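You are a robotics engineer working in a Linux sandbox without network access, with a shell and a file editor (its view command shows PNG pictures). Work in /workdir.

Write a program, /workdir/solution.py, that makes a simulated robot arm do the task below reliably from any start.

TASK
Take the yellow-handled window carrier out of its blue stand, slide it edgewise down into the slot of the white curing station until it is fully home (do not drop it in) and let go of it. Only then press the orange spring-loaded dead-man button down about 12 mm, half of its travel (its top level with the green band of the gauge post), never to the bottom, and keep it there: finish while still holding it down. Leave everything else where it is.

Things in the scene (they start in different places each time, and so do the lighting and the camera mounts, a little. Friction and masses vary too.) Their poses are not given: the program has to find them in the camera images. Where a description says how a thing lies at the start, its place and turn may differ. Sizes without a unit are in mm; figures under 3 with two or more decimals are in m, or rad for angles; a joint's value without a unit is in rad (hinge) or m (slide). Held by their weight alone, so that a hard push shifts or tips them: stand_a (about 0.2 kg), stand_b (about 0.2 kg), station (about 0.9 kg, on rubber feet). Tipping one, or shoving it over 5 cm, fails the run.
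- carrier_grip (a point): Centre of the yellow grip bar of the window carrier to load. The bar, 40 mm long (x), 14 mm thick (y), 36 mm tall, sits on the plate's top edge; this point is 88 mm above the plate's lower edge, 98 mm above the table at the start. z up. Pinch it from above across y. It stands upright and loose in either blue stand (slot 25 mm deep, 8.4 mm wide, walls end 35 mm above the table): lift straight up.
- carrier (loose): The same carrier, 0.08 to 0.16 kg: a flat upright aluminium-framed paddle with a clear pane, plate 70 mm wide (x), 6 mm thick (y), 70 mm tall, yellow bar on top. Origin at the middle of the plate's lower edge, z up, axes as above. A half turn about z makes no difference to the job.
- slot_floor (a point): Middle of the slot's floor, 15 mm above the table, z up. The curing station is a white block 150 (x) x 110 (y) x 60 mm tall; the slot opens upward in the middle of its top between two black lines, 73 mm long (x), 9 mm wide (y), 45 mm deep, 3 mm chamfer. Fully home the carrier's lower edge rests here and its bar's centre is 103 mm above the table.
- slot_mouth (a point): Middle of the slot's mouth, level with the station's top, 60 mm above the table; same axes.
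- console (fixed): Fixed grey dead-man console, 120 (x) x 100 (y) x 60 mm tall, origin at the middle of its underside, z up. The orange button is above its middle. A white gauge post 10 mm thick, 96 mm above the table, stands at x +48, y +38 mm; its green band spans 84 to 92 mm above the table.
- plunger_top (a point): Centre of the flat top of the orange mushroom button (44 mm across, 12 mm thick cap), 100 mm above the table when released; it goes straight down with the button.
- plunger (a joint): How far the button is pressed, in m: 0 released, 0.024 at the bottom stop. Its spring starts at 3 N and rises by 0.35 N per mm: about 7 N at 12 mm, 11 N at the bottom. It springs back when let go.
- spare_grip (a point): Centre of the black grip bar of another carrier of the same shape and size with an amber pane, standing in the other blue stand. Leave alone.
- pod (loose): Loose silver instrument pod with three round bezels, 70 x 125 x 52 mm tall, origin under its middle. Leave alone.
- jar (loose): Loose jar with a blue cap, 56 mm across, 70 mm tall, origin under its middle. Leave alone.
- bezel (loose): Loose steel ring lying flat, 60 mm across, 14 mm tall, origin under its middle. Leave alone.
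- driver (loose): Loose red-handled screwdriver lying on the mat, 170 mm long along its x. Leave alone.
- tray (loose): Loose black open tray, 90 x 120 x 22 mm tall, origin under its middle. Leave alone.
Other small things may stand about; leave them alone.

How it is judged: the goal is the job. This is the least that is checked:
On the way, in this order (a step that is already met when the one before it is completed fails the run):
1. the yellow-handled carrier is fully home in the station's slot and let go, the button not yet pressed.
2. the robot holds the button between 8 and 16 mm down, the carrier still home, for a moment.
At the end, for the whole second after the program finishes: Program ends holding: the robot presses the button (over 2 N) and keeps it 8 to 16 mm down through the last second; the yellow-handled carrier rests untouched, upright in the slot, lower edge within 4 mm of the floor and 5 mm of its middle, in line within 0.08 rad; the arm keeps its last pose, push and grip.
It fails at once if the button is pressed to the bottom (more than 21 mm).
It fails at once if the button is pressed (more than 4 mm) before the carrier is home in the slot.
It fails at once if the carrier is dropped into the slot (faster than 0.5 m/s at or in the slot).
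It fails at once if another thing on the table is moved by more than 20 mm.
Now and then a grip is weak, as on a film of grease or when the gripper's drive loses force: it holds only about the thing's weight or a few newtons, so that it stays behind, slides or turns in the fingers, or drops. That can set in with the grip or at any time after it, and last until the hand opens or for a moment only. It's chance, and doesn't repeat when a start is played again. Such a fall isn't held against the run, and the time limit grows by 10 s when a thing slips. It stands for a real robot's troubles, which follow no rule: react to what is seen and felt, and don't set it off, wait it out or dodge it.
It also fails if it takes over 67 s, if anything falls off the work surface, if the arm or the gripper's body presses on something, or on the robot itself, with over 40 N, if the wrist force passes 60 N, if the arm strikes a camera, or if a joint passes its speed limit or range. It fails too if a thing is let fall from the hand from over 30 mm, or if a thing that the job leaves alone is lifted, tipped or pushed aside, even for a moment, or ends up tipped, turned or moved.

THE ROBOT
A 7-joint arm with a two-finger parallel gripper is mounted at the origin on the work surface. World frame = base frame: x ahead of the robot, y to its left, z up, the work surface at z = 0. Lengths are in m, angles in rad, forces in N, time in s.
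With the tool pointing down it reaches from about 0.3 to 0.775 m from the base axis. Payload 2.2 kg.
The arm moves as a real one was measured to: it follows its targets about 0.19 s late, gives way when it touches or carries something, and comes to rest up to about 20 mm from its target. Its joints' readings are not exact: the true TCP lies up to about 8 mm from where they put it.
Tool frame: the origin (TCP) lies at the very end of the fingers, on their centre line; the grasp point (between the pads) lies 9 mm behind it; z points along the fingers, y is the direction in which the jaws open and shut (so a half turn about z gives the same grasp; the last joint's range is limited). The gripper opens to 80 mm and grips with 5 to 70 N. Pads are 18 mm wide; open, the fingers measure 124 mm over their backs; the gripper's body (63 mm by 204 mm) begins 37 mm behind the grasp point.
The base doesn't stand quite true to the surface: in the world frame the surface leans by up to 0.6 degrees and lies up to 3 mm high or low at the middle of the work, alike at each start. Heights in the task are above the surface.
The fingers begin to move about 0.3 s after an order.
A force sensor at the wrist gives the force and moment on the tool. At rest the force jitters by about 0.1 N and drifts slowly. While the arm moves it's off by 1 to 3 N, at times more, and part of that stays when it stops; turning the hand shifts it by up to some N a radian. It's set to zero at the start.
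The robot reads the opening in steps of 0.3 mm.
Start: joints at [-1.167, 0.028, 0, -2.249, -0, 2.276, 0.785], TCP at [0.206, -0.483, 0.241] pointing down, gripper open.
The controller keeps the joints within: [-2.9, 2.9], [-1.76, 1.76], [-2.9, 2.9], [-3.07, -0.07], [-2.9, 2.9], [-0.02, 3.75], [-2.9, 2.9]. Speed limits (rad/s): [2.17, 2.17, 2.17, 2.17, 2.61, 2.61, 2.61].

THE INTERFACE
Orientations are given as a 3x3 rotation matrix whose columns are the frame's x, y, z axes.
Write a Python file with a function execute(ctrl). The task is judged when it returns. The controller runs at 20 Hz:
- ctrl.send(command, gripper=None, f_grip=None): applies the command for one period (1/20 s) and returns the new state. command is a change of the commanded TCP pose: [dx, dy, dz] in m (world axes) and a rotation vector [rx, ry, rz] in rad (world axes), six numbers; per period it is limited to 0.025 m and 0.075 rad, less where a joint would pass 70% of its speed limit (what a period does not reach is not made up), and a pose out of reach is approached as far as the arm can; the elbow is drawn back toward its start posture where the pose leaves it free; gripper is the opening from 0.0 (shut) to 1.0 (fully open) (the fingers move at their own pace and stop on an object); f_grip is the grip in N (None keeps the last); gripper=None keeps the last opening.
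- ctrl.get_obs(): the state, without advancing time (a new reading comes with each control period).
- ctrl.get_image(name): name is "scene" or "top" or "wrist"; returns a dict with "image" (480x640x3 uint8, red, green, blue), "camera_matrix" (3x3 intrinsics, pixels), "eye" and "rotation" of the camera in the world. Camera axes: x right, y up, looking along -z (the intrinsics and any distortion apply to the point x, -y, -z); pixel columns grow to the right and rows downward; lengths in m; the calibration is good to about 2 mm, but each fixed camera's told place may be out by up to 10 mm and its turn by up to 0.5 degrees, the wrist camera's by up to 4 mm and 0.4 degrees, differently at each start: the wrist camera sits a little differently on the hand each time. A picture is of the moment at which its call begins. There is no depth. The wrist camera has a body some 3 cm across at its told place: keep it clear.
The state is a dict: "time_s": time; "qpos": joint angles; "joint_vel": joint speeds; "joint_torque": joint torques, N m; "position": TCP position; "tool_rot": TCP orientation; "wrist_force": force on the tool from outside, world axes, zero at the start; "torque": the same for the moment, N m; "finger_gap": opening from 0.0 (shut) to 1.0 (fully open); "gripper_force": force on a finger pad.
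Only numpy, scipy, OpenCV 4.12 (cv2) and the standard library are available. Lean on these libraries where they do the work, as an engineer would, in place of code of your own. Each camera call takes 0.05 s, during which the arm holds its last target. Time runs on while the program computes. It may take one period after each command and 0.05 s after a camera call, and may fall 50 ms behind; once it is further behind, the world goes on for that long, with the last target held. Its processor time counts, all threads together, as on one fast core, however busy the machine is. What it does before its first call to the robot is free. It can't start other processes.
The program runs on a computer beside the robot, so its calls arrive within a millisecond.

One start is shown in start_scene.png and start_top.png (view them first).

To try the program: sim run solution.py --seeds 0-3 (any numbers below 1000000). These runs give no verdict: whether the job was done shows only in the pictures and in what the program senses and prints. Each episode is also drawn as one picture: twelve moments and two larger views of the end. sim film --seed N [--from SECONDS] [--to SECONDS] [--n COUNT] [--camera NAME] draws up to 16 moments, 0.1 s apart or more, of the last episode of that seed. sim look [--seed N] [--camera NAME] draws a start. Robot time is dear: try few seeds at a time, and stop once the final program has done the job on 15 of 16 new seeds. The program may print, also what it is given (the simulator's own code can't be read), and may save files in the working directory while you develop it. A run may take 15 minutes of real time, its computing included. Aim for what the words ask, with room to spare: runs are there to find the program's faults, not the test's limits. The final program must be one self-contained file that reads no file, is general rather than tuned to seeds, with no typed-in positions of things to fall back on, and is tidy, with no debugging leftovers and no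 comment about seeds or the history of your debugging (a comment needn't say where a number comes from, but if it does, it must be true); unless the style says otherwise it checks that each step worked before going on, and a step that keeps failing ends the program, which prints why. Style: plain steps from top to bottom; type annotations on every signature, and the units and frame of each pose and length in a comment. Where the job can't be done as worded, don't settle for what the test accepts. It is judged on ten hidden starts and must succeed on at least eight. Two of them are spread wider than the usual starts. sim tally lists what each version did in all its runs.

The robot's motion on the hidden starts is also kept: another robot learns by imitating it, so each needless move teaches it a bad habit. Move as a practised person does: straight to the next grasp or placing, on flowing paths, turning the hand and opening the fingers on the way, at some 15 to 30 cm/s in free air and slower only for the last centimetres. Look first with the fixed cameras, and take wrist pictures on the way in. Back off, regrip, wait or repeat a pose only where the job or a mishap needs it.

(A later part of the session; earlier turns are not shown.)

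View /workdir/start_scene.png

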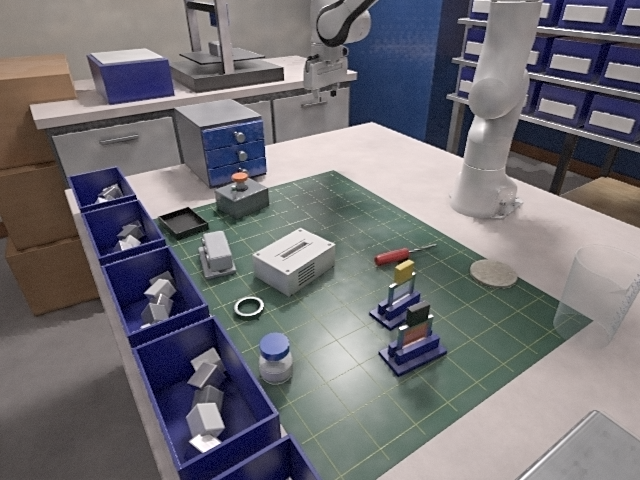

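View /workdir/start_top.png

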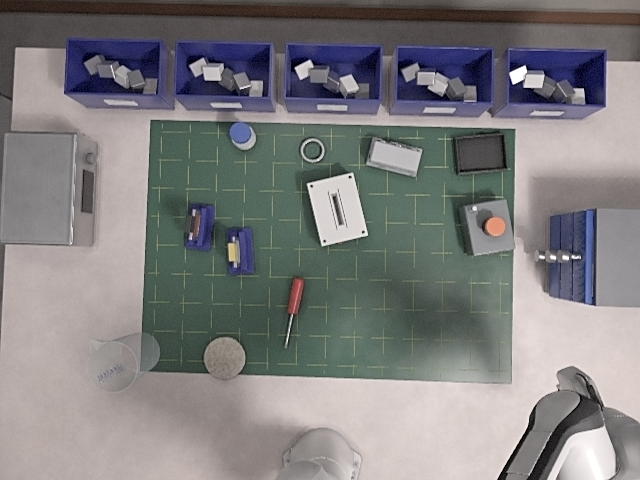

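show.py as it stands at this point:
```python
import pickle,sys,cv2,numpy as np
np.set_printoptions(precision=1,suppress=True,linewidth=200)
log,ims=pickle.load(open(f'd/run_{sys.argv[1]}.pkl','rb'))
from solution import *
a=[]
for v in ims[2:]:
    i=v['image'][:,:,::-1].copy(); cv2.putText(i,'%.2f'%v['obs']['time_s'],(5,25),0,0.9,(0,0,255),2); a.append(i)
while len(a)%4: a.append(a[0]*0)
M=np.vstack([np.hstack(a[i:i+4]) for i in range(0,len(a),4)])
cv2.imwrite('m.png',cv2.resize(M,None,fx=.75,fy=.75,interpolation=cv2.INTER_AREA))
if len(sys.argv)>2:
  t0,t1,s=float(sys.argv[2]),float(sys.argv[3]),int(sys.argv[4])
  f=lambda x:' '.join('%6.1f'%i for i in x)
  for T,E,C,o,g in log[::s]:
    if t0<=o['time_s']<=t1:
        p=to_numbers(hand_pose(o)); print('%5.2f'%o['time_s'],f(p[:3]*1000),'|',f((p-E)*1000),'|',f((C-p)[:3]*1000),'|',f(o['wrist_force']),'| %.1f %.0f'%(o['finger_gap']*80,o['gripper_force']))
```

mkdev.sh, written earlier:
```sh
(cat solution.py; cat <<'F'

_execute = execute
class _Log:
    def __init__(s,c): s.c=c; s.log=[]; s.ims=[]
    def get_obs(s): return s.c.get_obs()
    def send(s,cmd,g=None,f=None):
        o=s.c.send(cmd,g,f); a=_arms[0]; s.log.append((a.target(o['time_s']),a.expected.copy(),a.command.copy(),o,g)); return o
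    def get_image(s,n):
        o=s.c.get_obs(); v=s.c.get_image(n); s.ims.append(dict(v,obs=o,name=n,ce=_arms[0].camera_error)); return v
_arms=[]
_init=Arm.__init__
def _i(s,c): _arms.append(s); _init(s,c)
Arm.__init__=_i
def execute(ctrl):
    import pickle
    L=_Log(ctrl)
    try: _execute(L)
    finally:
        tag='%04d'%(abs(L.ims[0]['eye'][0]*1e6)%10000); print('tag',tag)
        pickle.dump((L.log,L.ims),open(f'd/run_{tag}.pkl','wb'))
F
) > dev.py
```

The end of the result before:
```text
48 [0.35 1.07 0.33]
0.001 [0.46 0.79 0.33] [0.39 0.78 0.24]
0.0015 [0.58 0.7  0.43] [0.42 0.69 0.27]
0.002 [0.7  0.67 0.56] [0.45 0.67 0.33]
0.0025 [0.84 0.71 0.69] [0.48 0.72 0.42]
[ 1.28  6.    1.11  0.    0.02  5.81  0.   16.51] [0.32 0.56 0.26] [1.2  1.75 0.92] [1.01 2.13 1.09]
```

```bash
cd /workdir; python3 show.py 0252 8.3 12 1 | cut -c1-125
```

```text
 8.30  524.2 -141.4  168.7 |    0.4   -0.2   -0.5    8.5    1.4   -1.3 |    0.3    5.4  -10.7 |    1.4    0.9   -1.0 | 13.5 5
 8.35  524.3 -141.1  166.9 |    0.5   -0.1   -0.4    9.6   -0.3   -1.8 |   -0.0    5.5  -12.4 |    1.4    0.8   -0.3 | 13.5 5
 8.40  524.3 -140.6  164.7 |    0.5    0.1   -0.4   10.6   -1.9   -1.9 |   -0.2    5.4  -13.0 |    1.2    0.5   -0.3 | 13.5 5
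 8.45  524.1 -139.9  162.0 |    0.4    0.4   -0.3   11.6   -2.9   -1.5 |   -0.1    4.9  -12.5 |    1.5    1.3   -0.8 | 13.5 5
 8.50  523.7 -139.3  159.0 |    0.0    0.7   -0.2   12.1   -2.9   -1.0 |    0.3    4.2  -11.0 |    1.4    0.7   -1.2 | 13.5 5
 8.55  523.2 -138.7  155.8 |   -0.3    0.8   -0.1   12.1   -2.0   -0.4 |    0.8    3.4   -8.9 |    1.4    0.8   -1.0 | 13.5 5
 8.60  522.8 -138.2  152.9 |   -0.7    0.9    0.1   11.4   -0.5    0.2 |    1.5    2.6   -6.5 |    1.3    0.7   -1.6 | 13.5 5
 8.65  522.6 -137.8  150.3 |   -0.8    0.9    0.3   10.3    1.1    0.9 |    3.6    1.4   -3.9 |    1.0    0.6   -1.1 | 13.5 5
 8.75  522.7 -137.6  146.7 |   -0.7    0.7    0.6    8.0    3.2    1.6 |    4.6    0.6   -0.6 |    1.5    0.6   -1.3 | 13.5 5
 8.80  522.8 -137.6  145.7 |   -0.6    0.6    0.6    7.1    3.6    1.7 |    4.0    0.9   -0.5 |    1.1    0.8   -1.6 | 13.5 5
 8.85  522.9 -137.6  145.2 |   -0.4    0.4    0.6    6.5    3.4    1.5 |    2.9    1.7   -1.7 |    1.3    0.6   -1.2 | 13.5 5
 8.90  523.2 -137.7  144.9 |   -0.2    0.3    0.6    5.9    2.5    1.2 |    1.9    2.4   -2.7 |    1.2    0.6   -1.2 | 13.5 5
 8.95  523.5 -137.8  144.7 |    0.2    0.2    0.6    5.4    1.1    0.9 |    1.0    3.0   -3.5 |    1.2    0.4   -1.2 | 13.5 5
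 9.00  523.8 -137.7  144.4 |    0.5    0.1    0.6    4.8   -0.1    0.6 |    0.3    3.3   -3.9 |    1.1    0.8   -1.2 | 13.5 5
 9.05  524.0 -137.4  143.9 |    0.7    0.1    0.6    4.3   -1.0    0.6 |   -0.2    3.1   -3.8 |    1.0    0.7   -1.0 | 13.5 5
 9.10  524.0 -137.0  143.1 |    0.7    0.2    0.5    3.6   -1.3    0.7 |   -0.5    2.6   -3.1 |    1.4    0.8   -0.7 | 13.5 5
 9.15  523.8 -136.6  142.3 |    0.6    0.4    0.4    3.0   -1.1    0.9 |   -0.4    1.9   -2.1 |    1.3    0.7   -1.0 | 13.5 5
 9.20  523.5 -136.2  141.4 |    0.3    0.5    0.2    2.4   -0.6    1.3 |   -0.1    1.1   -1.0 |    1.4    0.9   -1.2 | 13.5 5
 9.25  523.2 -135.9  140.8 |    0.1    0.5    0.2    1.8    0.1    1.6 |    0.9    0.4   -1.1 |    1.2    0.8   -1.3 | 13.5 5
 9.30  523.1 -135.7  140.5 |   -0.1    0.5    0.2    1.3    0.7    1.9 |    1.9   -0.1   -2.4 |    1.3    1.1   -1.1 | 13.5 5
 9.35  523.0 -135.8  140.3 |   -0.1    0.4    0.3    1.0    0.9    2.1 |    2.1   -0.1   -4.5 |    1.1    1.0   -1.2 | 13.5 5
 9.40  523.1 -135.9  140.0 |   -0.1    0.2    0.4    0.7    0.5    2.1 |    1.9    0.2   -6.7 |    1.2    1.1   -1.0 | 13.5 5
 9.45  523.3 -136.2  139.5 |    0.1   -0.1    0.5    0.3   -0.5    1.9 |    1.3    0.6   -8.8 |    1.3    0.9   -0.6 | 13.5 5
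 9.50  523.5 -136.4  138.5 |    0.4   -0.3    0.6    0.1   -1.6    1.6 |    0.7    1.1  -10.8 |    1.5    0.7   -0.6 | 13.5 5
 9.55  523.7 -136.6  137.0 |    0.6   -0.4    0.6   -0.1   -2.5    1.3 |    0.2    1.5  -12.2 |    1.4    0.6   -0.9 | 13.5 5
 9.60  524.5 -136.7  136.4 |    1.3   -0.6    1.9   -0.1   -5.9    0.3 |   -0.8    1.9  -14.6 |   -0.4    1.0    6.4 | 13.5 5
 9.65  525.0 -136.8  136.5 |    1.8   -0.6    4.4   -0.1   -8.4   -0.3 |   -1.8    2.1  -18.2 |   -0.1    1.0    6.8 | 13.5 5
 9.70  525.2 -136.8  136.5 |    2.0   -0.6    7.0   -0.1   -9.6   -0.4 |   -2.5    2.3  -22.2 |   -0.3    0.9    8.6 | 13.5 5
 9.75  525.4 -136.9  136.4 |    2.2   -0.6    9.9   -0.2  -10.8   -0.5 |   -3.0    2.4  -26.9 |   -0.7    0.9   10.6 | 13.5 5
 9.85  525.8 -136.9  136.3 |    0.4   -0.1   -0.1   -0.1   -3.1   -0.4 |   -1.7    1.8   -2.9 |   -1.0    1.3   14.7 | 13.5 5
 9.90  526.0 -137.0  136.4 |    0.6   -0.1   -0.0   -0.2   -4.2   -0.6 |   -2.6    1.9    3.7 |   -0.7    1.0   13.6 | 13.5 5
 9.95  526.1 -137.1  136.8 |    0.8   -0.2    0.4   -0.3   -5.0   -0.6 |   -3.6    2.2    5.6 |    0.5    0.6    3.5 | 13.5 5
10.00  526.1 -137.1  136.9 |    0.8   -0.3    0.4   -0.5   -5.3   -0.5 |   -4.4    2.5    7.0 |    0.6    0.5    2.0 | 13.5 5
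10.05  526.0 -137.1  137.0 |    0.7   -0.2    0.3   -0.5   -4.9   -0.1 |   -4.9    2.8    8.3 |    1.3    0.3    1.1 | 13.5 5
10.10  525.6 -136.9  137.0 |    0.5   -0.1   -0.2   -0.4   -3.6    0.6 |   -5.0    2.8    9.5 |    1.1    0.5   -0.0 | 13.5 5
10.15  524.9 -136.5  136.9 |    0.0    0.3   -0.9   -0.1   -1.3    1.8 |   -4.7    2.5   10.8 |    1.1    0.8   -0.4 | 13.5 5
10.20  524.2 -136.0  136.9 |   -0.4    0.7   -1.9    0.2    1.0    3.0 |   -4.0    1.9   12.0 |    1.3    0.7   -1.4 | 13.5 5
10.25  523.5 -135.5  137.0 |   -0.7    1.0   -2.9    0.3    2.7    3.8 |   -3.2    1.2   12.9 |    1.2    0.8   -1.3 | 13.5 5
10.30  523.1 -135.2  137.3 |   -0.8    1.3   -3.7    0.4    3.4    4.0 |   -2.7    0.6   13.5 |    1.3    0.9   -1.5 | 13.5 5
10.35  522.9 -135.0  137.9 |   -0.6    1.3   -4.2    0.4    3.1    3.6 |   -2.4    0.1   13.7 |    1.3    0.7   -1.3 | 13.5 5
10.40  522.9 -135.0  138.7 |   -0.4    1.3   -4.3    0.4    2.1    3.0 |   -2.3   -0.4   13.6 |    1.1    0.9   -1.3 | 13.5 5
10.45  522.9 -135.0  139.6 |   -0.1    1.2   -4.1    0.4    0.8    2.4 |   -2.4   -0.7   13.2 |    1.2    0.9   -1.0 | 13.5 5
10.50  522.9 -135.2  140.6 |    0.1    1.0   -3.5    0.5   -0.2    2.0 |   -2.6   -0.7   12.8 |    1.3    0.7   -1.1 | 13.5 5
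10.55  522.9 -135.5  141.5 |    0.2    0.7   -2.8    0.3   -0.9    1.7 |   -2.8   -0.4   12.3 |    1.3    0.7   -0.9 | 13.5 5
10.60  522.9 -135.8  142.4 |    0.1    0.4   -2.0   -0.0   -1.2    1.7 |   -2.8   -0.0   11.6 |    1.3    0.6   -0.7 | 13.5 5
10.70  522.5 -136.3  143.8 |   -0.2   -0.2   -0.6   -0.5   -0.7    1.8 |   -2.1    0.9    9.1 |    1.1    0.7   -1.0 | 13.5 5
10.75  522.4 -136.5  144.3 |   -0.3   -0.3   -0.2   -0.7   -0.5    1.9 |   -0.5    0.9    6.4 |    1.2    0.7   -0.9 | 13.5 5
10.80  522.5 -136.5  144.5 |   -0.3   -0.4    0.1   -0.5   -0.7    1.7 |    1.8    0.6    3.1 |    1.2    0.7   -0.7 | 13.5 5
10.85  522.5 -136.5  144.5 |   -0.3   -0.3    0.1   -0.1   -0.7    1.5 |    3.3    0.4    1.0 |    1.1    0.9   -1.3 | 13.5 5
10.90  522.5 -136.3  144.5 |   -0.3   -0.1    0.3    0.1   -0.5    1.2 |    4.0    0.1   -0.4 |    1.3    1.1   -1.0 | 13.5 5
10.95  522.6 -136.0  144.5 |   -0.2    0.1    0.6    0.1   -0.3    0.8 |    4.3   -0.2   -1.3 |    1.1    0.9   -1.0 | 13.5 5
11.00  522.6 -135.7  144.4 |   -0.2    0.3    1.0   -0.1   -0.1    0.6 |    4.4   -0.6   -1.8 |    1.2    0.9   -1.1 | 13.5 5
11.05  522.6 -135.4  144.2 |   -0.3    0.6    1.3   -0.3    0.2    0.8 |    4.5   -1.1   -2.0 |    1.4    1.0   -1.1 | 13.5 5
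11.10  522.5 -135.3  143.8 |   -0.4    0.7    1.6   -0.0    0.8    1.2 |    4.6   -1.7   -2.1 |    1.5    1.0   -0.9 | 13.5 5
11.15  522.4 -135.2  143.3 |   -0.6    0.7    1.7   -0.0    1.6    1.7 |    4.7   -2.0   -2.8 |    1.4    0.7   -1.0 | 13.5 5
11.20  522.2 -135.3  142.8 |   -0.8    0.6    1.6   -0.3    2.2    2.1 |    4.7   -2.0   -4.0 |    1.3    1.0   -1.3 | 13.5 5
11.25  522.2 -135.6  142.2 |   -0.9    0.3    1.5   -0.8    2.2    2.3 |    4.6   -1.7   -5.5 |    1.2    0.7   -1.2 | 13.5 5
11.30  522.3 -135.9  141.5 |   -0.8   -0.0    1.2   -1.3    1.8    2.2 |    4.3   -1.0   -7.3 |    1.1    0.6   -1.0 | 13.5 5
11.35  522.4 -136.2  140.5 |   -0.7   -0.4    0.9   -1.9    1.1    1.9 |    3.7   -0.3   -8.9 |    1.2    0.6   -0.9 | 13.5 5
11.40  522.6 -136.5  139.1 |   -0.5   -0.6    0.6   -2.2    0.3    1.6 |    3.1    0.3  -10.4 |    1.3    1.0   -0.9 | 13.5 5
11.45  522.8 -136.6  137.4 |   -0.3   -0.7    0.3   -2.2   -0.3    1.3 |    2.4    0.8  -11.5 |    1.1    0.9   -0.9 | 13.5 5
11.50  523.6 -136.7  136.4 |    0.5   -0.8    1.3   -1.8   -3.0    0.3 |    1.3    1.2  -13.4 |    0.7    0.7    7.4 | 13.5 5
11.55  524.3 -136.7  136.6 |    1.2   -0.8    3.8   -1.5   -6.0   -0.7 |   -0.2    1.5  -16.9 |    0.1    0.8    6.1 | 13.5 5
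11.60  524.7 -136.7  136.5 |    1.6   -0.7    6.5   -1.3   -7.6   -1.1 |   -1.2    1.6  -20.8 |   -0.1    0.7    7.5 | 13.5 5
11.65  525.1 -136.7  136.5 |    1.9   -0.7    9.3   -1.2   -9.0   -1.4 |   -2.1    1.6  -25.5 |   -0.5    0.7    9.9 | 13.5 5
11.75  525.8 -136.8  136.4 |    0.7   -0.1   -0.1    0.0   -3.1   -0.6 |   -2.0    1.2   -1.4 |   -1.0    1.0   14.2 | 13.5 5
11.80  526.0 -136.8  136.4 |    0.9   -0.2   -0.0   -0.1   -4.2   -0.8 |   -3.8    1.6    4.6 |   -0.7    1.1   13.0 | 13.5 5
11.85  526.1 -136.9  136.8 |    1.1   -0.3    0.3   -0.2   -4.9   -0.9 |   -5.0    1.9    6.4 |    0.8    0.8    2.9 | 13.5 5
11.90  526.1 -136.9  136.9 |    1.1   -0.3    0.4   -0.3   -5.0   -0.8 |   -5.8    2.2    7.9 |    1.0    0.8    1.7 | 13.5 5
11.95  525.9 -136.9  137.0 |    0.9   -0.2    0.2   -0.3   -4.2   -0.5 |   -6.0    2.3    9.2 |    1.1    0.7    0.3 | 13.5 5
12.00  525.3 -136.6  137.0 |    0.4   -0.1   -0.3    0.1   -2.0    0.1 |   -5.7    2.2   10.7 |    1.2    1.0   -0.4 | 13.5 5
```

```bash
cd /workdir && cat solution.py
```

```bash
cd /workdir && cat mkdev.sh; cat ov2.py; cat t6.py; cat show.py; cat util.py; ls; ls d | wc -l; sim tally | tail -30
```

```text
"""Load the yellow-handled carrier into the curing station, then hold the dead-man button half down.

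Lengths are in m, angles in rad, forces in N, times in s. A pose is a 4x4 matrix or the six numbers
(x, y, z, yaw, pitch, roll). Frames:
  world    the robot's base frame
  hand     origin at the TCP; the tool frame turned over, so z is up and x points to the wrist camera
  carrier  origin at the centre of the grip bar, x along the bar, z up
  station  origin at the middle of the slot's mouth, x along the slot, z up
"""
from dataclasses import dataclass
from itertools import product
from typing import Any, Callable

import cv2
import numpy as np
from scipy.optimize import least_squares
from scipy.spatial.transform import Rotation

Array = np.ndarray
Area = tuple[float, float, float, float]    # m, world frame: least x, least y, greatest x, greatest y
Shape = Callable[[Array, Array], Array]     # which points (|x|, |y| in m, own frame) belong to a face

# The things, all in m
BAR_HALF = np.array([0.020, 0.007, 0.018])  # half sizes of the grip bar, carrier frame
BAR_BEVEL = 0.0014
BAR_CORNERS = np.array([np.array(signs) * (BAR_HALF - BAR_BEVEL * (1 - axis))     # carrier frame
                        for signs in product((-1, 1), repeat=3) for axis in np.eye(3)])
BAR_RIDGE = (BAR_HALF[None] - BAR_BEVEL / 2) * [1, 0, 1]  # carrier frame: the top's end on the camera's side
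SHOULDER = np.array([0.035, 0.003, -0.018])  # carrier frame: a top corner of the plate
PLATE_DROP = 0.088                          # bar centre above the plate's lower edge
BAR_Z = 0.098                               # bar centre above the table, in the stand
STATION_Z, SLOT_DEPTH = 0.060, 0.045        # slot mouth above the table and above the slot's floor
HOME_Z = PLATE_DROP - SLOT_DEPTH            # bar centre when home, station frame
SCREWS = np.array([[x, y, 0.0] for x in (-0.066, 0.066) for y in (-0.046, 0.046)])  # station frame
SCREW_SIZE = 0.0075                         # across a screw's head
BUTTON_Z, BUTTON_RADIUS = 0.100, 0.022      # the released button's top above the table, and its radius
PRESS_DEPTH = 0.012
WORK_AREA = (0.20, -0.56, 0.84, 0.56)       # world frame: what the top picture is searched over

# How far a pose may be out before it is measured: x, y, z (m), yaw, pitch, roll (rad)
STANDING_SPREAD = np.array([0.03, 0.03, 0.008, 0.3, 0.002, 0.002])    # carrier, world frame
HELD_SPREAD = np.array([0.01, 0.002, 0.01, 0.002, 0.2, 0.001])        # carrier, hand frame
STATION_ROUGH = np.array([0.03, 0.03, 0.01, 0.15, 0.012, 0.012])      # station, world frame, first sight
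STATION_FINE = np.array([0.005, 0.005, 0.003, 0.02, 0.005, 0.005])    # station, world frame, later
PITCH_BIAS = -0.019                         # rad: how a held plate's lower corner shows against its bar
LEAST_TURN = 0.07                           # rad: a smaller turn in the fingers can't be told from noise

# The way the job is done
OPENING = 0.045                             # m, for going round the bar
GRIP_FORCE = 50.0                           # N
GRIP_DEPTH = 0.011                          # m, TCP below the bar's centre
LIFT = 0.125                                # m, takes the plate over the spare carrier
HOVER = 0.008                               # m, lower edge above the mouth at the last picture
SPEED, TURN_SPEED = 0.28, 0.9               # m/s and rad/s in free air
GRIP_TRIES = 4

# The robot
PERIOD = 0.05                               # s
FULL_OPENING = 0.080                        # m
FINGER_ROW = 350                            # the fingers show below about this row of a wrist picture
FLIP = np.diag([1.0, -1.0, -1.0])           # tool axes <-> hand axes; camera axes <-> pinhole axes
LINKS = ((0, 0.333, 0), (0, 0, -np.pi / 2), (0, 0.316, np.pi / 2), (0.0825, 0, np.pi / 2),  # modified DH: m, m, rad
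         (-0.0825, 0.384, -np.pi / 2), (0, 0, np.pi / 2), (0.088, 0, np.pi / 2))
FLANGE_REACH, TCP_REACH = 0.107, 0.2194     # m beyond the last joint
JOINT_STIFFNESS = np.array([40, 30, 50, 25, 35, 25, 10])     # N m/rad
FLANGE_STIFFNESS = np.array([400, 400, 400, 15, 15, 15])     # N/m and N m/rad
JOINT_FRICTION = np.array([0.55, 0.8, 0, 0.95, 0.5, 0.72, 0.2])  # N m: the part that is made up for
CREEP = 0.012                               # rad/s: joint speed over which that part builds up

cv2.setNumThreads(1)


class StepFailed(Exception):
    """A step that did not work; the message says why."""


class Slipped(Exception):
    """The grip on the carrier has failed."""


# ---------------------------------------------------------------- poses

def to_matrix(pose: Array) -> Array:
    """Six numbers (m, rad) as a 4x4 pose in the same frame."""
    matrix = np.eye(4)
    matrix[:3, :3] = Rotation.from_euler("ZYX", pose[3:]).as_matrix()
    matrix[:3, 3] = pose[:3]
    return matrix


def to_numbers(matrix: Array) -> Array:
    """A 4x4 pose as six numbers (m, rad) in the same frame."""
    return np.r_[matrix[:3, 3], Rotation.from_matrix(matrix[:3, :3]).as_euler("ZYX")]


def transform(matrix: Array, points: Array) -> Array:
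    """Points (m) given in a pose's own frame, in the frame that the pose is given in."""
    return points @ matrix[:3, :3].T + matrix[:3, 3]


def raised(pose: Array, height: float) -> Array:
    """The pose (six numbers) moved by height (m) along its own z axis."""
    return np.r_[transform(to_matrix(pose), np.array([0.0, 0.0, height])), pose[3:]]


def hand_pose(state: dict[str, Any]) -> Array:
    """The hand's measured pose: 4x4, world frame."""
    matrix = np.eye(4)
    matrix[:3, :3] = np.asarray(state["tool_rot"]) @ FLIP
    matrix[:3, 3] = state["position"]
    return matrix


# ---------------------------------------------------------------- finding things in pictures

@dataclass
class View:
    """A picture with its camera."""
    image: Array        # red, green, blue
    intrinsics: Array   # pixels
    camera: Array       # 4x4, world frame; x right, y down, z ahead
    hand: Array         # 4x4, world frame: the hand when the picture was taken

    def project(self, points: Array) -> Array:
        """World points (m) as pixels (column, row)."""
        scaled = (points - self.camera[:3, 3]) @ self.camera[:3, :3] @ self.intrinsics.T
        return scaled[:, :2] / scaled[:, 2:]

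    def pixel_size(self, point: Array) -> float:
        """About what one pixel spans (m) at a world point (m)."""
        return float(np.linalg.norm(point - self.camera[:3, 3]) / self.intrinsics[0, 0])

    def from_above(self, channel: Array, z: float, area: Area, cell: float) -> Array:
        """A channel redrawn as a map of an area of the plane at world height z (m), cell (m) to a pixel."""
        plane = np.c_[[cell, 0, 0], [0, cell, 0], np.array([area[0], area[1], z]) - self.camera[:3, 3]]
        size = (int((area[2] - area[0]) / cell), int((area[3] - area[1]) / cell))
        return cv2.warpPerspective(channel, self.intrinsics @ self.camera[:3, :3].T @ plane, size,
                                   flags=cv2.INTER_LINEAR | cv2.WARP_INVERSE_MAP)


def yellowness(image: Array) -> Array:
    """How far each pixel is from grey toward the bar's yellow, in grey levels."""
    red, green, blue = cv2.split(image.astype(np.float32))
    too_red = np.maximum(0, red - green - 0.6 * (green - blue))
    too_green = np.maximum(0, green - red)
    return np.maximum(0, np.minimum(red, green) - blue - too_red - 2 * too_green)


def locate(view: View, channel: Array, name: str, z: float, shape: Shape, *,
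           reach: float, cell: float, yaws: Array, least: float, area: Area = WORK_AREA) -> Array:
    """World pose (six numbers) of the level face at height z (m) that stands out most in a channel.

    The face is compared with the ground within reach (m) of its middle, on a map of cell (m) to a pixel,
    at each of the yaws (rad), and must stand out by at least `least` grey levels.
    """
    chart = view.from_above(channel, z, area, cell)
    half = int(reach / cell)
    grid_x, grid_y = np.meshgrid(*[np.arange(-2 * half - 0.5, 2 * half + 1) * cell / 2] * 2)
    best, pose = least, None
    for yaw in yaws:
        cos, sin = np.cos(yaw), np.sin(yaw)
        inside = shape(abs(cos * grid_x + sin * grid_y), abs(cos * grid_y - sin * grid_x))
        stencil = cv2.resize(inside.astype(np.float32), (2 * half + 1,) * 2, interpolation=cv2.INTER_AREA)
        scores = cv2.matchTemplate(chart, (stencil - stencil.mean()) / stencil.sum(), cv2.TM_CCORR)
        _, score, _, (column, row) = cv2.minMaxLoc(scores)
        if score > best:
            best = score
            pose = np.array([area[0] + (column + half) * cell, area[1] + (row + half) * cell, z, yaw, 0, 0])
    if pose is None:
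        raise StepFailed(f"the {name} is not to be seen")
    return pose


def locate_carrier(top: View) -> Array:
    """Rough world pose of the carrier in its stand, from the top of its yellow bar."""
    face = locate(top, yellowness(top.image), "yellow bar", BAR_Z + BAR_HALF[2],
                  lambda x, y: (x < BAR_HALF[0]) & (y < BAR_HALF[1]),
                  reach=0.03, cell=0.0025, yaws=np.arange(-1.5, 1.6, 0.15), least=10.0)
    return raised(face, -BAR_HALF[2])


def locate_station(top: View) -> Array:
    """Rough world pose of the station: a pale rectangle, once wider pale ground is taken out."""
    pale = cv2.morphologyEx(top.image.min(axis=2), cv2.MORPH_TOPHAT, np.ones((65, 65), np.uint8))
    return locate(top, pale.astype(np.float32), "station", STATION_Z, lambda x, y: (x < 0.075) & (y < 0.055),
                  reach=0.10, cell=0.004, yaws=np.arange(-1.5, 1.6, 0.1), least=20.0)


def locate_button(view: View, area: Area = WORK_AREA) -> Array:
    """World pose of the released button's orange top."""
    red, green, blue = cv2.split(view.image.astype(np.float32))
    orange = np.maximum(0, np.minimum(red - green, 4 * (green - blue)))
    return locate(view, orange, "orange button", BUTTON_Z, lambda x, y: np.hypot(x, y) < BUTTON_RADIUS,
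                  reach=0.034, cell=0.002, yaws=np.zeros(1), least=12.0, area=area)


def drawers_beside(top: View, button: Array) -> bool:
    """Whether the tall blue drawers stand within the hand's span to the right of the button (world pose)."""
    blue = top.image[:, :, 2].astype(np.float32) - top.image[:, :, :2].max(axis=2)
    span = (button[0] - 0.11, button[1] - 0.165, button[0] + 0.11, button[1])
    return bool((top.from_above(blue, 0.0, span, 0.004) > 15).sum() > 20)


def camera_side_error(view: View) -> float:
    """How far (m, along the hand's y) the wrist camera sits from its told place.

    The fully open fingers, in the picture's lower corners, mirror each other about the hand's middle.
    """
    shade = np.log(cv2.GaussianBlur(view.image.max(axis=2).astype(np.float32), (0, 0), 1.0) + 15)
    edges = np.sqrt(np.hypot(cv2.Sobel(shade, -1, 1, 0), cv2.Sobel(shade, -1, 0, 1)))
    last_column = 599
    mirrored_right = cv2.flip(edges[FINGER_ROW:-8, 440:last_column + 1], 1)
    scores = cv2.matchTemplate(edges[FINGER_ROW - 8:, :240], mirrored_right, cv2.TM_CCOEFF_NORMED)
    middle = (cv2.minMaxLoc(scores)[3][0] + last_column) / 2
    pads = transform(view.hand, np.array([[0.0, 0.0, 0.009]]))  # m, world frame: the grasp point
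    depth = (pads[0] - view.camera[:3, 3]) @ view.camera[:3, 2]
    return float((middle - view.project(pads)[0, 0]) * depth / view.intrinsics[0, 0])


def measure_station(view: View, guess: Array, spread: Array) -> Array | None:
    """World pose of the station from its corner screws in a wrist picture; None if too few of them show.

    guess and the result are six numbers; spread (m, rad) is how far the guess may be out.
    """
    grey = cv2.GaussianBlur(view.image[:, :, 1], (3, 3), 0)
    ground = cv2.morphologyEx(grey, cv2.MORPH_CLOSE, np.ones((31, 31), np.uint8))
    _, _, stats, spots = cv2.connectedComponentsWithStats((grey < 0.82 * ground).astype(np.uint8))
    _, top, width, height, size = stats.T
    pixel = view.pixel_size(guess[:3])
    screw_sized = abs(np.sqrt(size / (np.pi / 4)) * pixel / SCREW_SIZE - 1) < 0.45
    is_round = (size > 0.66 * width * height) & (abs(width - height) < 0.25 * width)
    spots = spots[screw_sized & is_round & (top + height < FINGER_ROW)]

    # Lay each screw on each spot in turn, and keep the shift (m) that suits the other screws best.
    offsets = (spots - view.project(transform(to_matrix(guess), SCREWS))[:, None]) * pixel
    shifts = offsets[np.linalg.norm(offsets, axis=2) < 1.5 * spread[0] + 0.005]
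    if not len(shifts):
        return None
    gaps = np.linalg.norm(offsets - shifts[:, None, None], axis=3)
    tolerance = 0.005 + 0.1 * spread[3]  # m
    gaps = gaps[np.minimum(gaps.min(axis=2), tolerance).sum(axis=1).argmin()]
    found = gaps.min(axis=1) < tolerance
    if found.sum() < 2:
        return None
    screws, seen = SCREWS[found], spots[gaps.argmin(axis=1)[found]]

    def misfit(pose: Array) -> Array:
        return np.r_[(view.project(transform(to_matrix(pose), screws)) - seen).ravel() / 0.3, (pose - guess) / spread]

    fit = least_squares(misfit, guess, method="lm")
    return fit.x if abs(fit.fun).max() < 4 else None


def normals_of(directions: Array) -> Array:
    """Unit normals of directions in a picture."""
    return directions[:, ::-1] * [1, -1] / np.linalg.norm(directions, axis=1, keepdims=True)


def bar_outline(view: View, carrier: Array) -> tuple[Array, Array]:
    """The corners of the bar's outline for a pose (4x4, world frame): in m, carrier frame, and as pixels."""
    pixels = view.project(transform(carrier, BAR_CORNERS))
    order = cv2.convexHull(pixels.astype(np.float32), returnPoints=False).ravel()
    return BAR_CORNERS[order], pixels[order]


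def yellow_patch(view: View, near: Array) -> Array | None:
    """Border pixels of the sizeable yellow patch nearest to a world point (m); None if there is none."""
    tint = yellowness(view.image)
    glow = max(0.27 * cv2.blur(tint, (15, 15)).max(), 16)  # grey levels: what the bar casts on the pads
    yellow = tint > glow
    # The plate's shoulder mirrors the bar's yellow, so only what is wider than the plate is kept.
    width = int(0.0085 / view.pixel_size(near)) | 1
    mask = cv2.morphologyEx(yellow.astype(np.uint8), cv2.MORPH_OPEN, np.ones((7, width), np.uint8))
    borders = [border[:, 0] for border in cv2.findContours(mask, cv2.RETR_EXTERNAL, cv2.CHAIN_APPROX_NONE)[0]
               if cv2.contourArea(border) > 600]
    expected = view.project(near[None])[0]
    return min(borders, key=lambda border: np.linalg.norm(border.mean(axis=0) - expected), default=None)


def carrier_edges(view: View, carrier: Array) -> tuple[Array, Array]:
    """Points on the edges that show for a pose (4x4, world frame), and the edges' runs; m, carrier frame."""
    corners = bar_outline(view, carrier)[0]
    edges = [(start, run, int(np.linalg.norm(run) / 0.0015))
             for start, run in zip(corners, np.roll(corners, -1, axis=0) - corners) if np.linalg.norm(run) > 0.005]
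< truncated lines 285-469 >
...e[:3]) / speed, np.linalg.norm(change[3:]) / TURN_SPEED, ramp)
        self.strokes.append(Stroke(change, self.time + PERIOD, duration, ramp))
        return self.time + PERIOD + duration

    def halt(self) -> None:
        """Drop the strokes and hold the hand where a contact has stopped it."""
        self.origin, self.strokes = self.pose, []

    def brake(self, ramp: float = 0.3) -> None:
        """Drop the strokes and let the hand's motion run out over ramp (s)."""
        here = self.target(self.time)
        change = (self.target(self.time + PERIOD) - here) / PERIOD * ramp
        self.origin, self.strokes = here - change / 2, [Stroke(change, self.time - ramp, 2 * ramp, ramp)]

    def step(self, ahead: float = 0.0) -> None:
        """Run one control period, aiming ahead (s) further along the path than usual."""
        self.state = self.ctrl.get_obs()
        if self.holding and self.gap < BAR_HALF[1]:
            raise Slipped
        now, soon, later = (self.target(self.time + ahead + periods * PERIOD) for periods in range(3))
        lead = self.DAMPING * (later - now) / (2 * PERIOD) + self.INERTIA * (later - 2 * soon + now) / PERIOD ** 2
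        error = self.feedback * (self.target(self.time - self.DELAY) - self.pose)
        self.trim = np.clip(self.trim + self.TRIM_RATE * PERIOD * error, -self.TRIM_LIMIT, self.TRIM_LIMIT)
        rate = (later - soon) / PERIOD + self.CATCH_UP * error
        self.drag += 0.6 * (friction_lead(self.state["qpos"], soon[3], rate) - self.drag)
        change = soon + lead + self.drag + self.trim + self.GAIN * error - self.command
        for part, limit in zip((change[:3], change[3:]), self.STEP_LIMIT):
            part *= limit / max(np.linalg.norm(part), limit)
        before, self.command = self.command, self.command + change
        turn = Rotation.from_euler("ZYX", self.command[3:]) * Rotation.from_euler("ZYX", before[3:]).inv()
        self.state = self.ctrl.send(np.r_[change[:3], turn.as_rotvec()], self.opening / FULL_OPENING, GRIP_FORCE)

    def run_until(self, time: float, stop: Callable[[], bool] = lambda: False) -> bool:
        """Carry on until a time (s), or until stop() holds; returns whether it does."""
        while not stop():
            if self.time >= time - PERIOD / 2:
                return False
            self.step()
        return True

    def look(self, name: str = "wrist") -> View:
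        """Take a picture. The command stands still meanwhile, so a moving hand is first sent a little ahead."""
        if any(self.time < stroke.start + stroke.duration for stroke in self.strokes):
            self.step(ahead=PERIOD / 2)
        hand = hand_pose(self.ctrl.get_obs())
        shot = self.ctrl.get_image(name)
        self.state = self.ctrl.get_obs()
        camera = np.eye(4)
        camera[:3, :3] = np.asarray(shot["rotation"]) @ FLIP
        camera[:3, 3] = shot["eye"] + (self.camera_error * hand[:3, 1] if name == "wrist" else 0.0)
        return View(shot["image"], np.asarray(shot["camera_matrix"]), camera, hand)


# ---------------------------------------------------------------- what is known of the scene

@dataclass
class Scene:
    """The latest measurements. Poses are six numbers (m, rad)."""
    carrier: Array       # world frame: where it was last seen standing
    station: Array       # world frame
    to_button: Array     # m, world axes: from the station's origin to the released button's top
    cramped: bool        # whether the drawers are close to the button
    held: Array          # hand frame: the carrier while it is gripped

    def sight_carrier(self, view: View) -> bool:
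        """Place the standing carrier by its direction alone, since a fast hand's picture blurs its size."""
        seen, eye = measure_carrier(view, self.carrier, in_hand=False), view.camera[:3, 3]
        if seen is None:
            return False
        sight = (seen[:3] - eye) * (self.carrier[2] - eye[2]) / (seen[2] - eye[2])  # m, world axes
        self.carrier = np.r_[eye + sight, seen[3], 0.0, 0.0]
        return True

    def see_standing(self, view: View) -> bool:
        """Measure the carrier; returns whether it stands upright at about the height it is thought to have."""
        seen = measure_carrier(view, self.carrier, in_hand=False)
        if seen is None or not -0.025 < seen[2] - self.carrier[2] < SLOT_DEPTH:
            return False
        self.carrier = seen * [1, 1, 1, 1, 0, 0]
        return True

    def see_held(self, view: View) -> None:
        """Follow the carrier's sliding and turning in the fingers."""
        seen = measure_carrier(view, self.held, in_hand=True)
        if seen is not None:
            pitch = seen[4] if abs(seen[4] - self.held[4]) > LEAST_TURN else self.held[4]
            self.held = np.r_[seen[:3], 0.0, pitch, 0.0]

    def see_station(self, view: View, spread: Array = STATION_ROUGH) -> bool:
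        """Measure the station, which may be out by spread (m, rad); returns whether the picture showed it."""
        seen = measure_station(view, self.station, spread)
        if seen is not None:
            self.station = seen
        return seen is not None

    def see_both(self, view: View) -> None:
        """Bring the held carrier and the slot up to date from one picture, so the camera's errors cancel."""
        self.see_station(view, STATION_FINE)
        self.see_held(view)

    def over_slot(self, height: float) -> Array:
        """World pose of the hand that has the carrier's lower edge height (m) above the slot's mouth."""
        carrier = raised(self.station, PLATE_DROP + height)
        return to_numbers(to_matrix(carrier) @ np.linalg.inv(to_matrix(self.held)))

    def edge_height(self, hand: Array) -> float:
        """Height (m) of the held carrier's lower edge above the slot's mouth, for a hand pose (world frame)."""
        return float(hand[2] - self.over_slot(0.0)[2])

    def carrier_is_home(self) -> bool:
        """Whether the carrier was last seen standing on the slot's floor (it may lean there a little)."""
        x, y, z = transform(np.linalg.inv(to_matrix(self.station)), self.carrier[:3])  # m, station frame
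        return bool(abs(x) < 0.007 and abs(y) < 0.010 and z < HOME_Z + 0.008)


# ---------------------------------------------------------------- the steps

def look_for(arm: Arm, see: Callable[[View], bool], what: str) -> None:
    """Take a wrist picture, and a few more if see() doesn't find what it is after."""
    if not any(see(arm.look()) for _ in range(6)):
        raise StepFailed(f"the wrist camera doesn't find {what}")


def survey(arm: Arm) -> Scene:
    """Find the things with the top camera, and the wrist camera's offset from the fingers."""
    top = arm.look("top")
    carrier, station = locate_carrier(top), locate_station(top)
    arm.camera_error = camera_side_error(arm.look())
    button = locate_button(top)
    return Scene(carrier, station, button[:3] - station[:3], drawers_beside(top, button), held=np.zeros(6))


def approach_carrier(arm: Arm, scene: Scene) -> None:
    """Come in over the bar, measuring it on the way down."""
    rough = scene.carrier
    arm.opening = OPENING
    arm.run_until(arm.head_for(raised(rough, 0.08), ramp=0.6) - 0.38)
    look_for(arm, scene.sight_carrier, "the carrier")
    arm.run_until(arm.head_for(raised(scene.carrier, 0.035), 0.12) - 0.38)
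    look_for(arm, scene.see_standing, "the carrier standing upright")
    scene.station[:3] += scene.carrier[:3] - rough[:3]  # the top camera is out by much the same for both


def grip_carrier(arm: Arm, scene: Scene) -> None:
    """Go down round the bar and pinch it."""
    arm.run_until(arm.head_for(raised(scene.carrier, -GRIP_DEPTH), 0.12) - 0.2)
    arm.opening = 0.0
    if not arm.run_until(arm.time + 1.0, lambda: arm.firm) or abs(arm.gap - 2 * BAR_HALF[1]) > 0.003:
        raise Slipped
    arm.holding = True
    # The pads centre the bar and square it up, which leaves its x, z and pitch to the way it stood.
    scene.held = to_numbers(np.linalg.inv(to_matrix(arm.pose)) @ to_matrix(scene.carrier)) * [1, 0, 1, 0, 1, 0]
    scene.held[4] += PITCH_BIAS


def lift_carrier(arm: Arm, scene: Scene) -> None:
    """Draw the carrier straight up out of its stand, unless the grip fades while it can still be left there."""
    start = arm.pose
    end = arm.head_for(raised(arm.goal, LIFT), 0.2)
    arm.run_until(end, lambda: not arm.firm or arm.pose[2] > start[2] + 0.002)
    if not arm.firm:
        raise Slipped
    arm.run_until(end - 0.62)
    scene.see_held(arm.look())


def carry_to_slot(arm: Arm, scene: Scene) -> float:
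    """Carry it over the station and down toward the slot; returns when (s) it will be just above the mouth."""
    above = scene.over_slot(0.0)
    arm.run_until(arm.head_for(np.r_[above[:2], arm.goal[2], above[3:]], ramp=0.5) - 0.45)
    look_for(arm, scene.see_station, "the station")
    arm.run_until(arm.head_for(scene.over_slot(0.03), 0.12) - 0.4)
    view = arm.look()
    scene.see_both(view)
    scene.held[4] = plate_pitch(view, scene.held)  # from here the lower corner stands out against the slot
    return arm.head_for(scene.over_slot(HOVER), 0.12, 0.4)


def slide_down(arm: Arm, scene: Scene, shift: float) -> None:
    """Slide the carrier into the slot, shift (m) along it from the middle, until something stops it."""
    free = arm.force  # N, world axes: the reading without contact
    along = shift * np.r_[to_matrix(scene.station)[:3, 0], 0, 0, 0]  # m, world frame
    edge = transform(to_matrix(scene.held), np.array([0.0, 0.0, -PLATE_DROP]))  # m, hand frame: the lower edge

    def lined_up() -> bool:
        miss = transform(to_matrix(arm.pose), edge) - transform(to_matrix(arm.goal), edge)  # m, world axes
        return bool(np.linalg.norm(miss[:2]) < 0.001)

    def stopped() -> bool:
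        force, height = arm.force - free, scene.edge_height(arm.pose)
        if height < -0.002:  # the slot guides the carrier from here on, and the hand gives way to it
            arm.feedback[[0, 1, 3, 4, 5]] = 0
            arm.trim[:2] += 0.0002 * (force[:2] - np.clip(force[:2], -1, 1))
        return bool(force[2] > (4.0 if height < 0.002 - SLOT_DEPTH else 10.0))

    end = arm.head_for(scene.over_slot(0.003) + along, 0.03, 0.3)
    arm.run_until(end - 0.25)
    arm.run_until(end + 0.8, lined_up)
    if not arm.run_until(arm.head_for(scene.over_slot(0.007 - SLOT_DEPTH) + along, 0.06, 0.5) - 0.4, stopped):
        arm.run_until(arm.head_for(scene.over_slot(-0.006 - SLOT_DEPTH) + along, 0.02, 0.35) + 0.15, stopped)
    arm.halt()
    arm.feedback[:] = 1


def insert_carrier(arm: Arm, scene: Scene) -> None:
    """Take the held carrier to the floor of the slot, lining it up afresh if it catches on the way."""
    arrival = carry_to_slot(arm, scene)
    for shift in (0.0, 0.0, 0.003, -0.003):  # m along the slot
        arm.run_until(arrival - 0.25)
        scene.see_both(arm.look())
        slide_down(arm, scene, shift)
        scene.see_held(arm.look())
        if scene.edge_height(arm.pose) < 0.005 - SLOT_DEPTH:
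            scene.carrier = raised(scene.station, HOME_Z)
            return
        print("The carrier stopped short of the slot's floor.")
        arrival = arm.head_for(scene.over_slot(HOVER), 0.08, 0.35) + 0.3
    raise StepFailed("the carrier keeps catching on the slot")


def stop_after_slip(arm: Arm, scene: Scene) -> None:
    """Bring the hand to rest, and judge from where it is whether the carrier is in its stand or in the slot."""
    print("The grip on the carrier slipped.")
    arm.feedback[:] = 1
    arm.brake()
    if np.linalg.norm(arm.pose[:2] - scene.station[:2]) < np.linalg.norm(arm.pose[:2] - scene.carrier[:2]):
        scene.carrier = raised(scene.station, HOME_Z)


def let_go(arm: Arm, scene: Scene) -> None:
    """Open the fingers, rise clear of the bar, and see on the way how the carrier stands."""
    arm.holding, arm.opening = False, OPENING
    if not arm.run_until(arm.time + 1.5, lambda: arm.gap > 2 * BAR_HALF[1] + 0.004):
        raise StepFailed("the fingers don't open")
    arm.run_until(arm.head_for(raised(scene.carrier, 0.05), 0.2) - 0.4)
    look_for(arm, scene.see_standing, "the carrier upright in its stand or in the slot")


def load_carrier(arm: Arm, scene: Scene) -> None:
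    """Move the carrier from its stand to the slot's floor, taking a new grip after a slip."""
    for _ in range(GRIP_TRIES):
        try:
            grip_carrier(arm, scene)
            lift_carrier(arm, scene)
            insert_carrier(arm, scene)
        except Slipped:
            stop_after_slip(arm, scene)
        let_go(arm, scene)
        if scene.carrier_is_home():
            return
    raise StepFailed(f"the carrier is not home after {GRIP_TRIES} grips")


def press_button(arm: Arm, scene: Scene) -> None:
    """Feel for the button with the shut fingertips, push it half down and leave the arm holding it there."""
    arm.opening = 0.0
    yaw = 1.45 if scene.cramped else arm.goal[3]  # rad, world frame: the hand's narrow side to the drawers
    button = np.r_[scene.station[:3] + scene.to_button, yaw, 0.0, 0.0]  # world frame
    end = arm.head_for(raised(button, 0.055), ramp=0.5)
    # From further off the fingers may hide the button.
    arm.run_until(end, lambda: np.linalg.norm(arm.pose[:2] - button[:2]) < 0.018)
    nearby = (button[0] - 0.07, button[1] - 0.07, button[0] + 0.07, button[1] + 0.07)
    button[:2] = locate_button(arm.look(), nearby)[:2]
    arm.run_until(arm.head_for(raised(button, 0.008), 0.12) - 0.35)
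    free = arm.force[2]  # N: the reading without contact
    if not arm.run_until(arm.head_for(raised(button, -0.018), 0.025, 0.3) + 0.3, lambda: arm.force[2] - free > 2):
        raise StepFailed("the fingers meet no button")
    touch_z = arm.pose[2]  # m, world frame: the spring holds the button up until the push passes 3 N
    arm.trim[2] -= 0.004   # m: about what the arm gives under that push
    button[2] = touch_z - PRESS_DEPTH - 0.0025  # aimed beyond, as the spring keeps the hand behind its target
    end = arm.head_for(button, 0.025, 0.3)
    arm.run_until(end + 2.0, lambda: touch_z - arm.pose[2] > PRESS_DEPTH - 0.0005)
    arm.halt()
    arm.run_until(arm.time + 0.3)
    depth, push = touch_z - arm.pose[2], arm.force[2] - free
    if abs(depth - PRESS_DEPTH) > 0.003 or not 4.5 < push < 10:
        raise StepFailed(f"the button is {depth * 1000:.0f} mm down under {push:.1f} N")
    print(f"The carrier is home and the button is held {depth * 1000:.1f} mm down with {push:.1f} N.")


def execute(ctrl: Any) -> None:
    """Do the job, or print why it was given up."""
    arm = Arm(ctrl)
    try:
        scene = survey(arm)
        approach_carrier(arm, scene)
        load_carrier(arm, scene)
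        press_button(arm, scene)
    except StepFailed as reason:
        print(f"Stopped: {reason}.")
        arm.holding = False
        arm.brake()
        arm.run_until(arm.time + 0.5)
```

```text
(cat solution.py; cat <<'F'

_execute = execute
class _Log:
    def __init__(s,c): s.c=c; s.log=[]; s.ims=[]
    def get_obs(s): return s.c.get_obs()
    def send(s,cmd,g=None,f=None):
        o=s.c.send(cmd,g,f); a=_arms[0]; s.log.append((a.target(o['time_s']),a.target(o['time_s']-a.DELAY),a.command.copy(),o,g)); return o
    def get_image(s,n):
        o=s.c.get_obs(); v=s.c.get_image(n); s.ims.append(dict(v,obs=o,name=n,ce=_arms[0].camera_error)); return v
_arms=[]
_init=Arm.__init__
def _i(s,c): _arms.append(s); _init(s,c)
Arm.__init__=_i
np.set_printoptions(precision=1,suppress=True,linewidth=200)
_mc=measure_carrier
def measure_carrier(v,g,in_hand):
    r=_mc(v,g,in_hand); a=_arms[0]
    if r is None or (in_hand and (abs(r-g)[:3].max()>.0025 or abs(r-g)[4]>.04 or not a.firm)): print('%.2f carrier'%a.time,in_hand,None if r is None else (r-g)*1000,round(a.state['gripper_force']))
    return r
_ms=measure_station
def measure_station(v,g,s):
    r=_ms(v,g,s)
    if r is None: print('%.2f no station'%_arms[0].time)
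    return r
_sd=slide_down
def slide_down(arm,sc,sh):
    st=arm.step; f0=arm.force; seen=[]; F=[]
    def step(*a,**k):
        st(*a,**k); F.append(arm.force-f0)
        if not seen and sc.edge_height(arm.pose)<.001: seen.append(((to_matrix(arm.pose)-to_matrix(sc.over_slot(0)))@[0,0,-.075,1])[:2]*1000)
    arm.step=step
    try: _sd(arm,sc,sh)
    finally: del arm.step
    print('%.2f mouth'%arm.time,*seen,'maxF',abs(np.array(F[:-1])).max(0),F[-1],'h %.1f'%(sc.edge_height(arm.pose)*1000))
_h=Scene.carrier_is_home
def _hh(s): print('   rel',transform(np.linalg.inv(to_matrix(s.station)),s.carrier[:3])*1000,s.cramped); return _h(s)
Scene.carrier_is_home=_hh
def execute(ctrl):
    import pickle
    L=_Log(ctrl)
    try: _execute(L)
    finally:
        tag='%04d'%(abs(L.ims[0]['eye'][0]*1e6)%10000); print('tag',tag)
        pickle.dump((L.log,L.ims),open(f'd/run_{tag}.pkl','wb'))
F
) > dev.py
from util import *
import sys
out=[]
for tag in sys.argv[1:]:
    log,ims=pickle.load(open(f'd/run_{tag}.pkl','rb')); row=[]; top=mk(ims[0]); sc=Scene(locate_carrier(top),locate_station(top),None,False,np.array([0,0,.012,0,0,0]))
    sc.sight_carrier(mk(ims[2])); sc.see_standing(mk(ims[3])); g=[l for l in log if l[3]['gripper_force']>30][0][3]
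    sc.held=to_numbers(np.linalg.inv(hand_pose(g))@to_matrix(sc.carrier))*[1,0,1,0,1,0]+[0,0,0,0,PITCH_BIAS,0]; print(sc.held*1000)
    sc.see_held(mk(ims[4])); print(sc.held*1000); sc.see_station(mk(ims[5]))
    for k in (6,7,8,9,10,14):
        v=mk(ims[k]); p=measure_carrier(v,sc.held,True); sc.see_both(v)
        if k==6: sc.held[4]=plate_pitch(v,sc.held)
        print(tag,k,p*1000,sc.held*1000,sc.station*1000); M=v.hand@to_matrix(sc.held)
        im=cv2.resize(v.image[:,:,::-1],None,fx=3,fy=3,interpolation=cv2.INTER_CUBIC); f=lambda x:((x+.5)*3-.5).round().astype(np.int32)
        cv2.polylines(im,[f(bar_outline(v,M)[1])],True,(0,0,255))
        for z in(-.018,-.088): cv2.polylines(im,[f(v.project(transform(M,np.array([[.035,-.003,z],[.035,.003,z]]))))],False,(0,0,255))
        cv2.polylines(im,[f(v.project(transform(to_matrix(sc.station),np.array([[.0395,-.0075,0],[.0395,.0075,0],[-.0395,.0075,0],[-.0395,-.0075,0]]))))],True,(0,160,0))
        c=f(v.project(M[None,:3,3]))[0,0]; row.append(im[440:,c-160:c+140])
    out.append(np.hstack(row))
cv2.imwrite('m.png',np.vstack(out))
from util import *
T=[]
for f in sorted(glob.glob('d/run_*')):
    log,ims=pickle.load(open(f,'rb')); top=mk(ims[0]); sc=Scene(locate_carrier(top),locate_station(top),None,False,np.array([0,0,.012,0,0,0]))
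    a=sc.sight_carrier(mk(ims[2])); b=sc.see_standing(mk(ims[3])); g=[l for l in log if l[3]['gripper_force']>30][0][3]
    pre=to_numbers(np.linalg.inv(hand_pose(g))@to_matrix(sc.carrier)); sc.held=pre*[1,0,1,0,1,0]
    H=[im for im in ims[4:] if .16<im['obs']['finger_gap']<.19 and im['obs']['gripper_force']>5]
    out=[]
    for im in H[:5]:
        r=measure_carrier(mk(im),sc.held,True); out.append('None' if r is None else '%.1f/%.1f/%.0f'%tuple(r[[0,2,4]]*1000))
    im=[im for im in H if np.linalg.norm(im['obs']['position'][:2]-sc.station[:2])<.04 and im['obs']['position'][2]<.205][0]
    v=mk(im); sc.see_held(v); p=plate_pitch(v,sc.held); print(f[-8:-4],a,b,pre[[0,2]]*1000,*out,'dp %.0f'%(1000*(p-sc.held[4])))
    sc.held[4]=p; q=v.project(transform(v.hand@to_matrix(sc.held),np.array([[.035,0,-.088]])))[0]
    c=cv2.resize(cv2.getRectSubPix(v.image,(50,70),tuple(q))[:,:,::-1],None,fx=3,fy=3); c[105,:30]=(0,0,255); T.append(c)
while len(T)%10: T.append(T[0]*0)
cv2.imwrite('m.png',np.vstack([np.hstack(T[i:i+10]) for i in range(0,len(T),10)]))
import pickle,sys,cv2,numpy as np
np.set_printoptions(precision=1,suppress=True,linewidth=200)
log,ims=pickle.load(open(f'd/run_{sys.argv[1]}.pkl','rb'))
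from solution import *
a=[]
for v in ims[2:]:
    i=v['image'][:,:,::-1].copy(); cv2.putText(i,'%.2f'%v['obs']['time_s'],(5,25),0,0.9,(0,0,255),2); a.append(i)
while len(a)%4: a.append(a[0]*0)
M=np.vstack([np.hstack(a[i:i+4]) for i in range(0,len(a),4)])
cv2.imwrite('m.png',cv2.resize(M,None,fx=.75,fy=.75,interpolation=cv2.INTER_AREA))
if len(sys.argv)>2:
  t0,t1,s=float(sys.argv[2]),float(sys.argv[3]),int(sys.argv[4])
  f=lambda x:' '.join('%6.1f'%i for i in x)
  for T,E,C,o,g in log[::s]:
    if t0<=o['time_s']<=t1:
        p=to_numbers(hand_pose(o)); print('%5.2f'%o['time_s'],f(p[:3]*1000),'|',f((p-E)*1000),'|',f((C-p)[:3]*1000),'|',f(o['wrist_force']),'| %.1f %.0f'%(o['finger_gap']*80,o['gripper_force']))
import pickle,glob,numpy as np,cv2,time
import solution as S
from solution import *
np.set_printoptions(precision=1,suppress=True,linewidth=200)
def mk(v):
    h=hand_pose(v['obs']); c=np.eye(4); c[:3,:3]=v['rotation']@FLIP; c[:3,3]=v['eye']+(v.get('ce',0)*h[:3,1] if v.get('name')=='wrist' else 0)
    return View(v['image'],v['camera_matrix'],c,h)
cal.py
cap.py
cap2.py
coarse.py
d
dev.py
ex.py
exv.py
f1.py
fine.py
fit1.py
ident.py
ident2.py
kin.py
m.png
m1.png
m2.png
m7.png
m_scene.png
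m_top.png
marg.py
mkdev.sh
mont.py
ov.py
ov2.py
pics
show.py
solution.py
start_scene.png
start_top.png
surr.py
t1.py
t2.py
t3.py
t4.py
t5.py
t6.py
t7.py
t8.py
tune.py
tune2.py
tune3.py
util.py
90
version 1, cap.py: 12 runs, on seeds 0-11; peak wrist force 0 N, highest fall 0 mm, largest shift of a thing to be left alone 0 mm
version 2, ex.py: 2 runs, on seeds 0-1; peak wrist force 1 N, highest fall 0 mm, largest shift of a thing to be left alone 0 mm
version 3, dev.py: 2 runs, on seeds 0-1; peak wrist force 10 N, highest fall 0 mm, largest shift of a thing to be left alone 0 mm
version 4, dev.py: 6 runs, on seeds 2-7; peak wrist force 9 N, highest fall 0 mm, largest shift of a thing to be left alone 4 mm
version 5, dev.py: 8 runs, on seeds 2,4-5,8-12; peak wrist force 21 N, highest fall 0 mm, largest shift of a thing to be left alone 5 mm
version 6, cap2.py: 28 runs, on seeds 100-127; peak wrist force 0 N, highest fall 0 mm, largest shift of a thing to be left alone 0 mm
version 7, dev.py: 8 runs, on seeds 1-3,11,13-16; peak wrist force 8 N, highest fall 2 mm, largest shift of a thing to be left alone 0 mm
version 8, dev.py: 12 runs, on seeds 1,17-27; peak wrist force 7 N, highest fall 0 mm, largest shift of a thing to be left alone 1 mm
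version 9, f1.py: 2 runs, on seeds 28-29; peak wrist force 16 N, highest fall 0 mm, largest shift of a thing to be left alone 0 mm
version 10, dev.py: 6 runs, on seeds 24,30-34; peak wrist force 15 N, highest fall 0 mm, largest shift of a thing to be left alone 1 mm
version 11, dev.py: 8 runs, on seeds 31,33,35-40; peak wrist force 16 N, highest fall 0 mm, largest shift of a thing to be left alone 1 mm
version 12, dev.py: 8 runs, on seeds 36,41-47; peak wrist force 16 N, highest fall 0 mm, largest shift of a thing to be left alone 3 mm
The program as it stands hasn't run.
```

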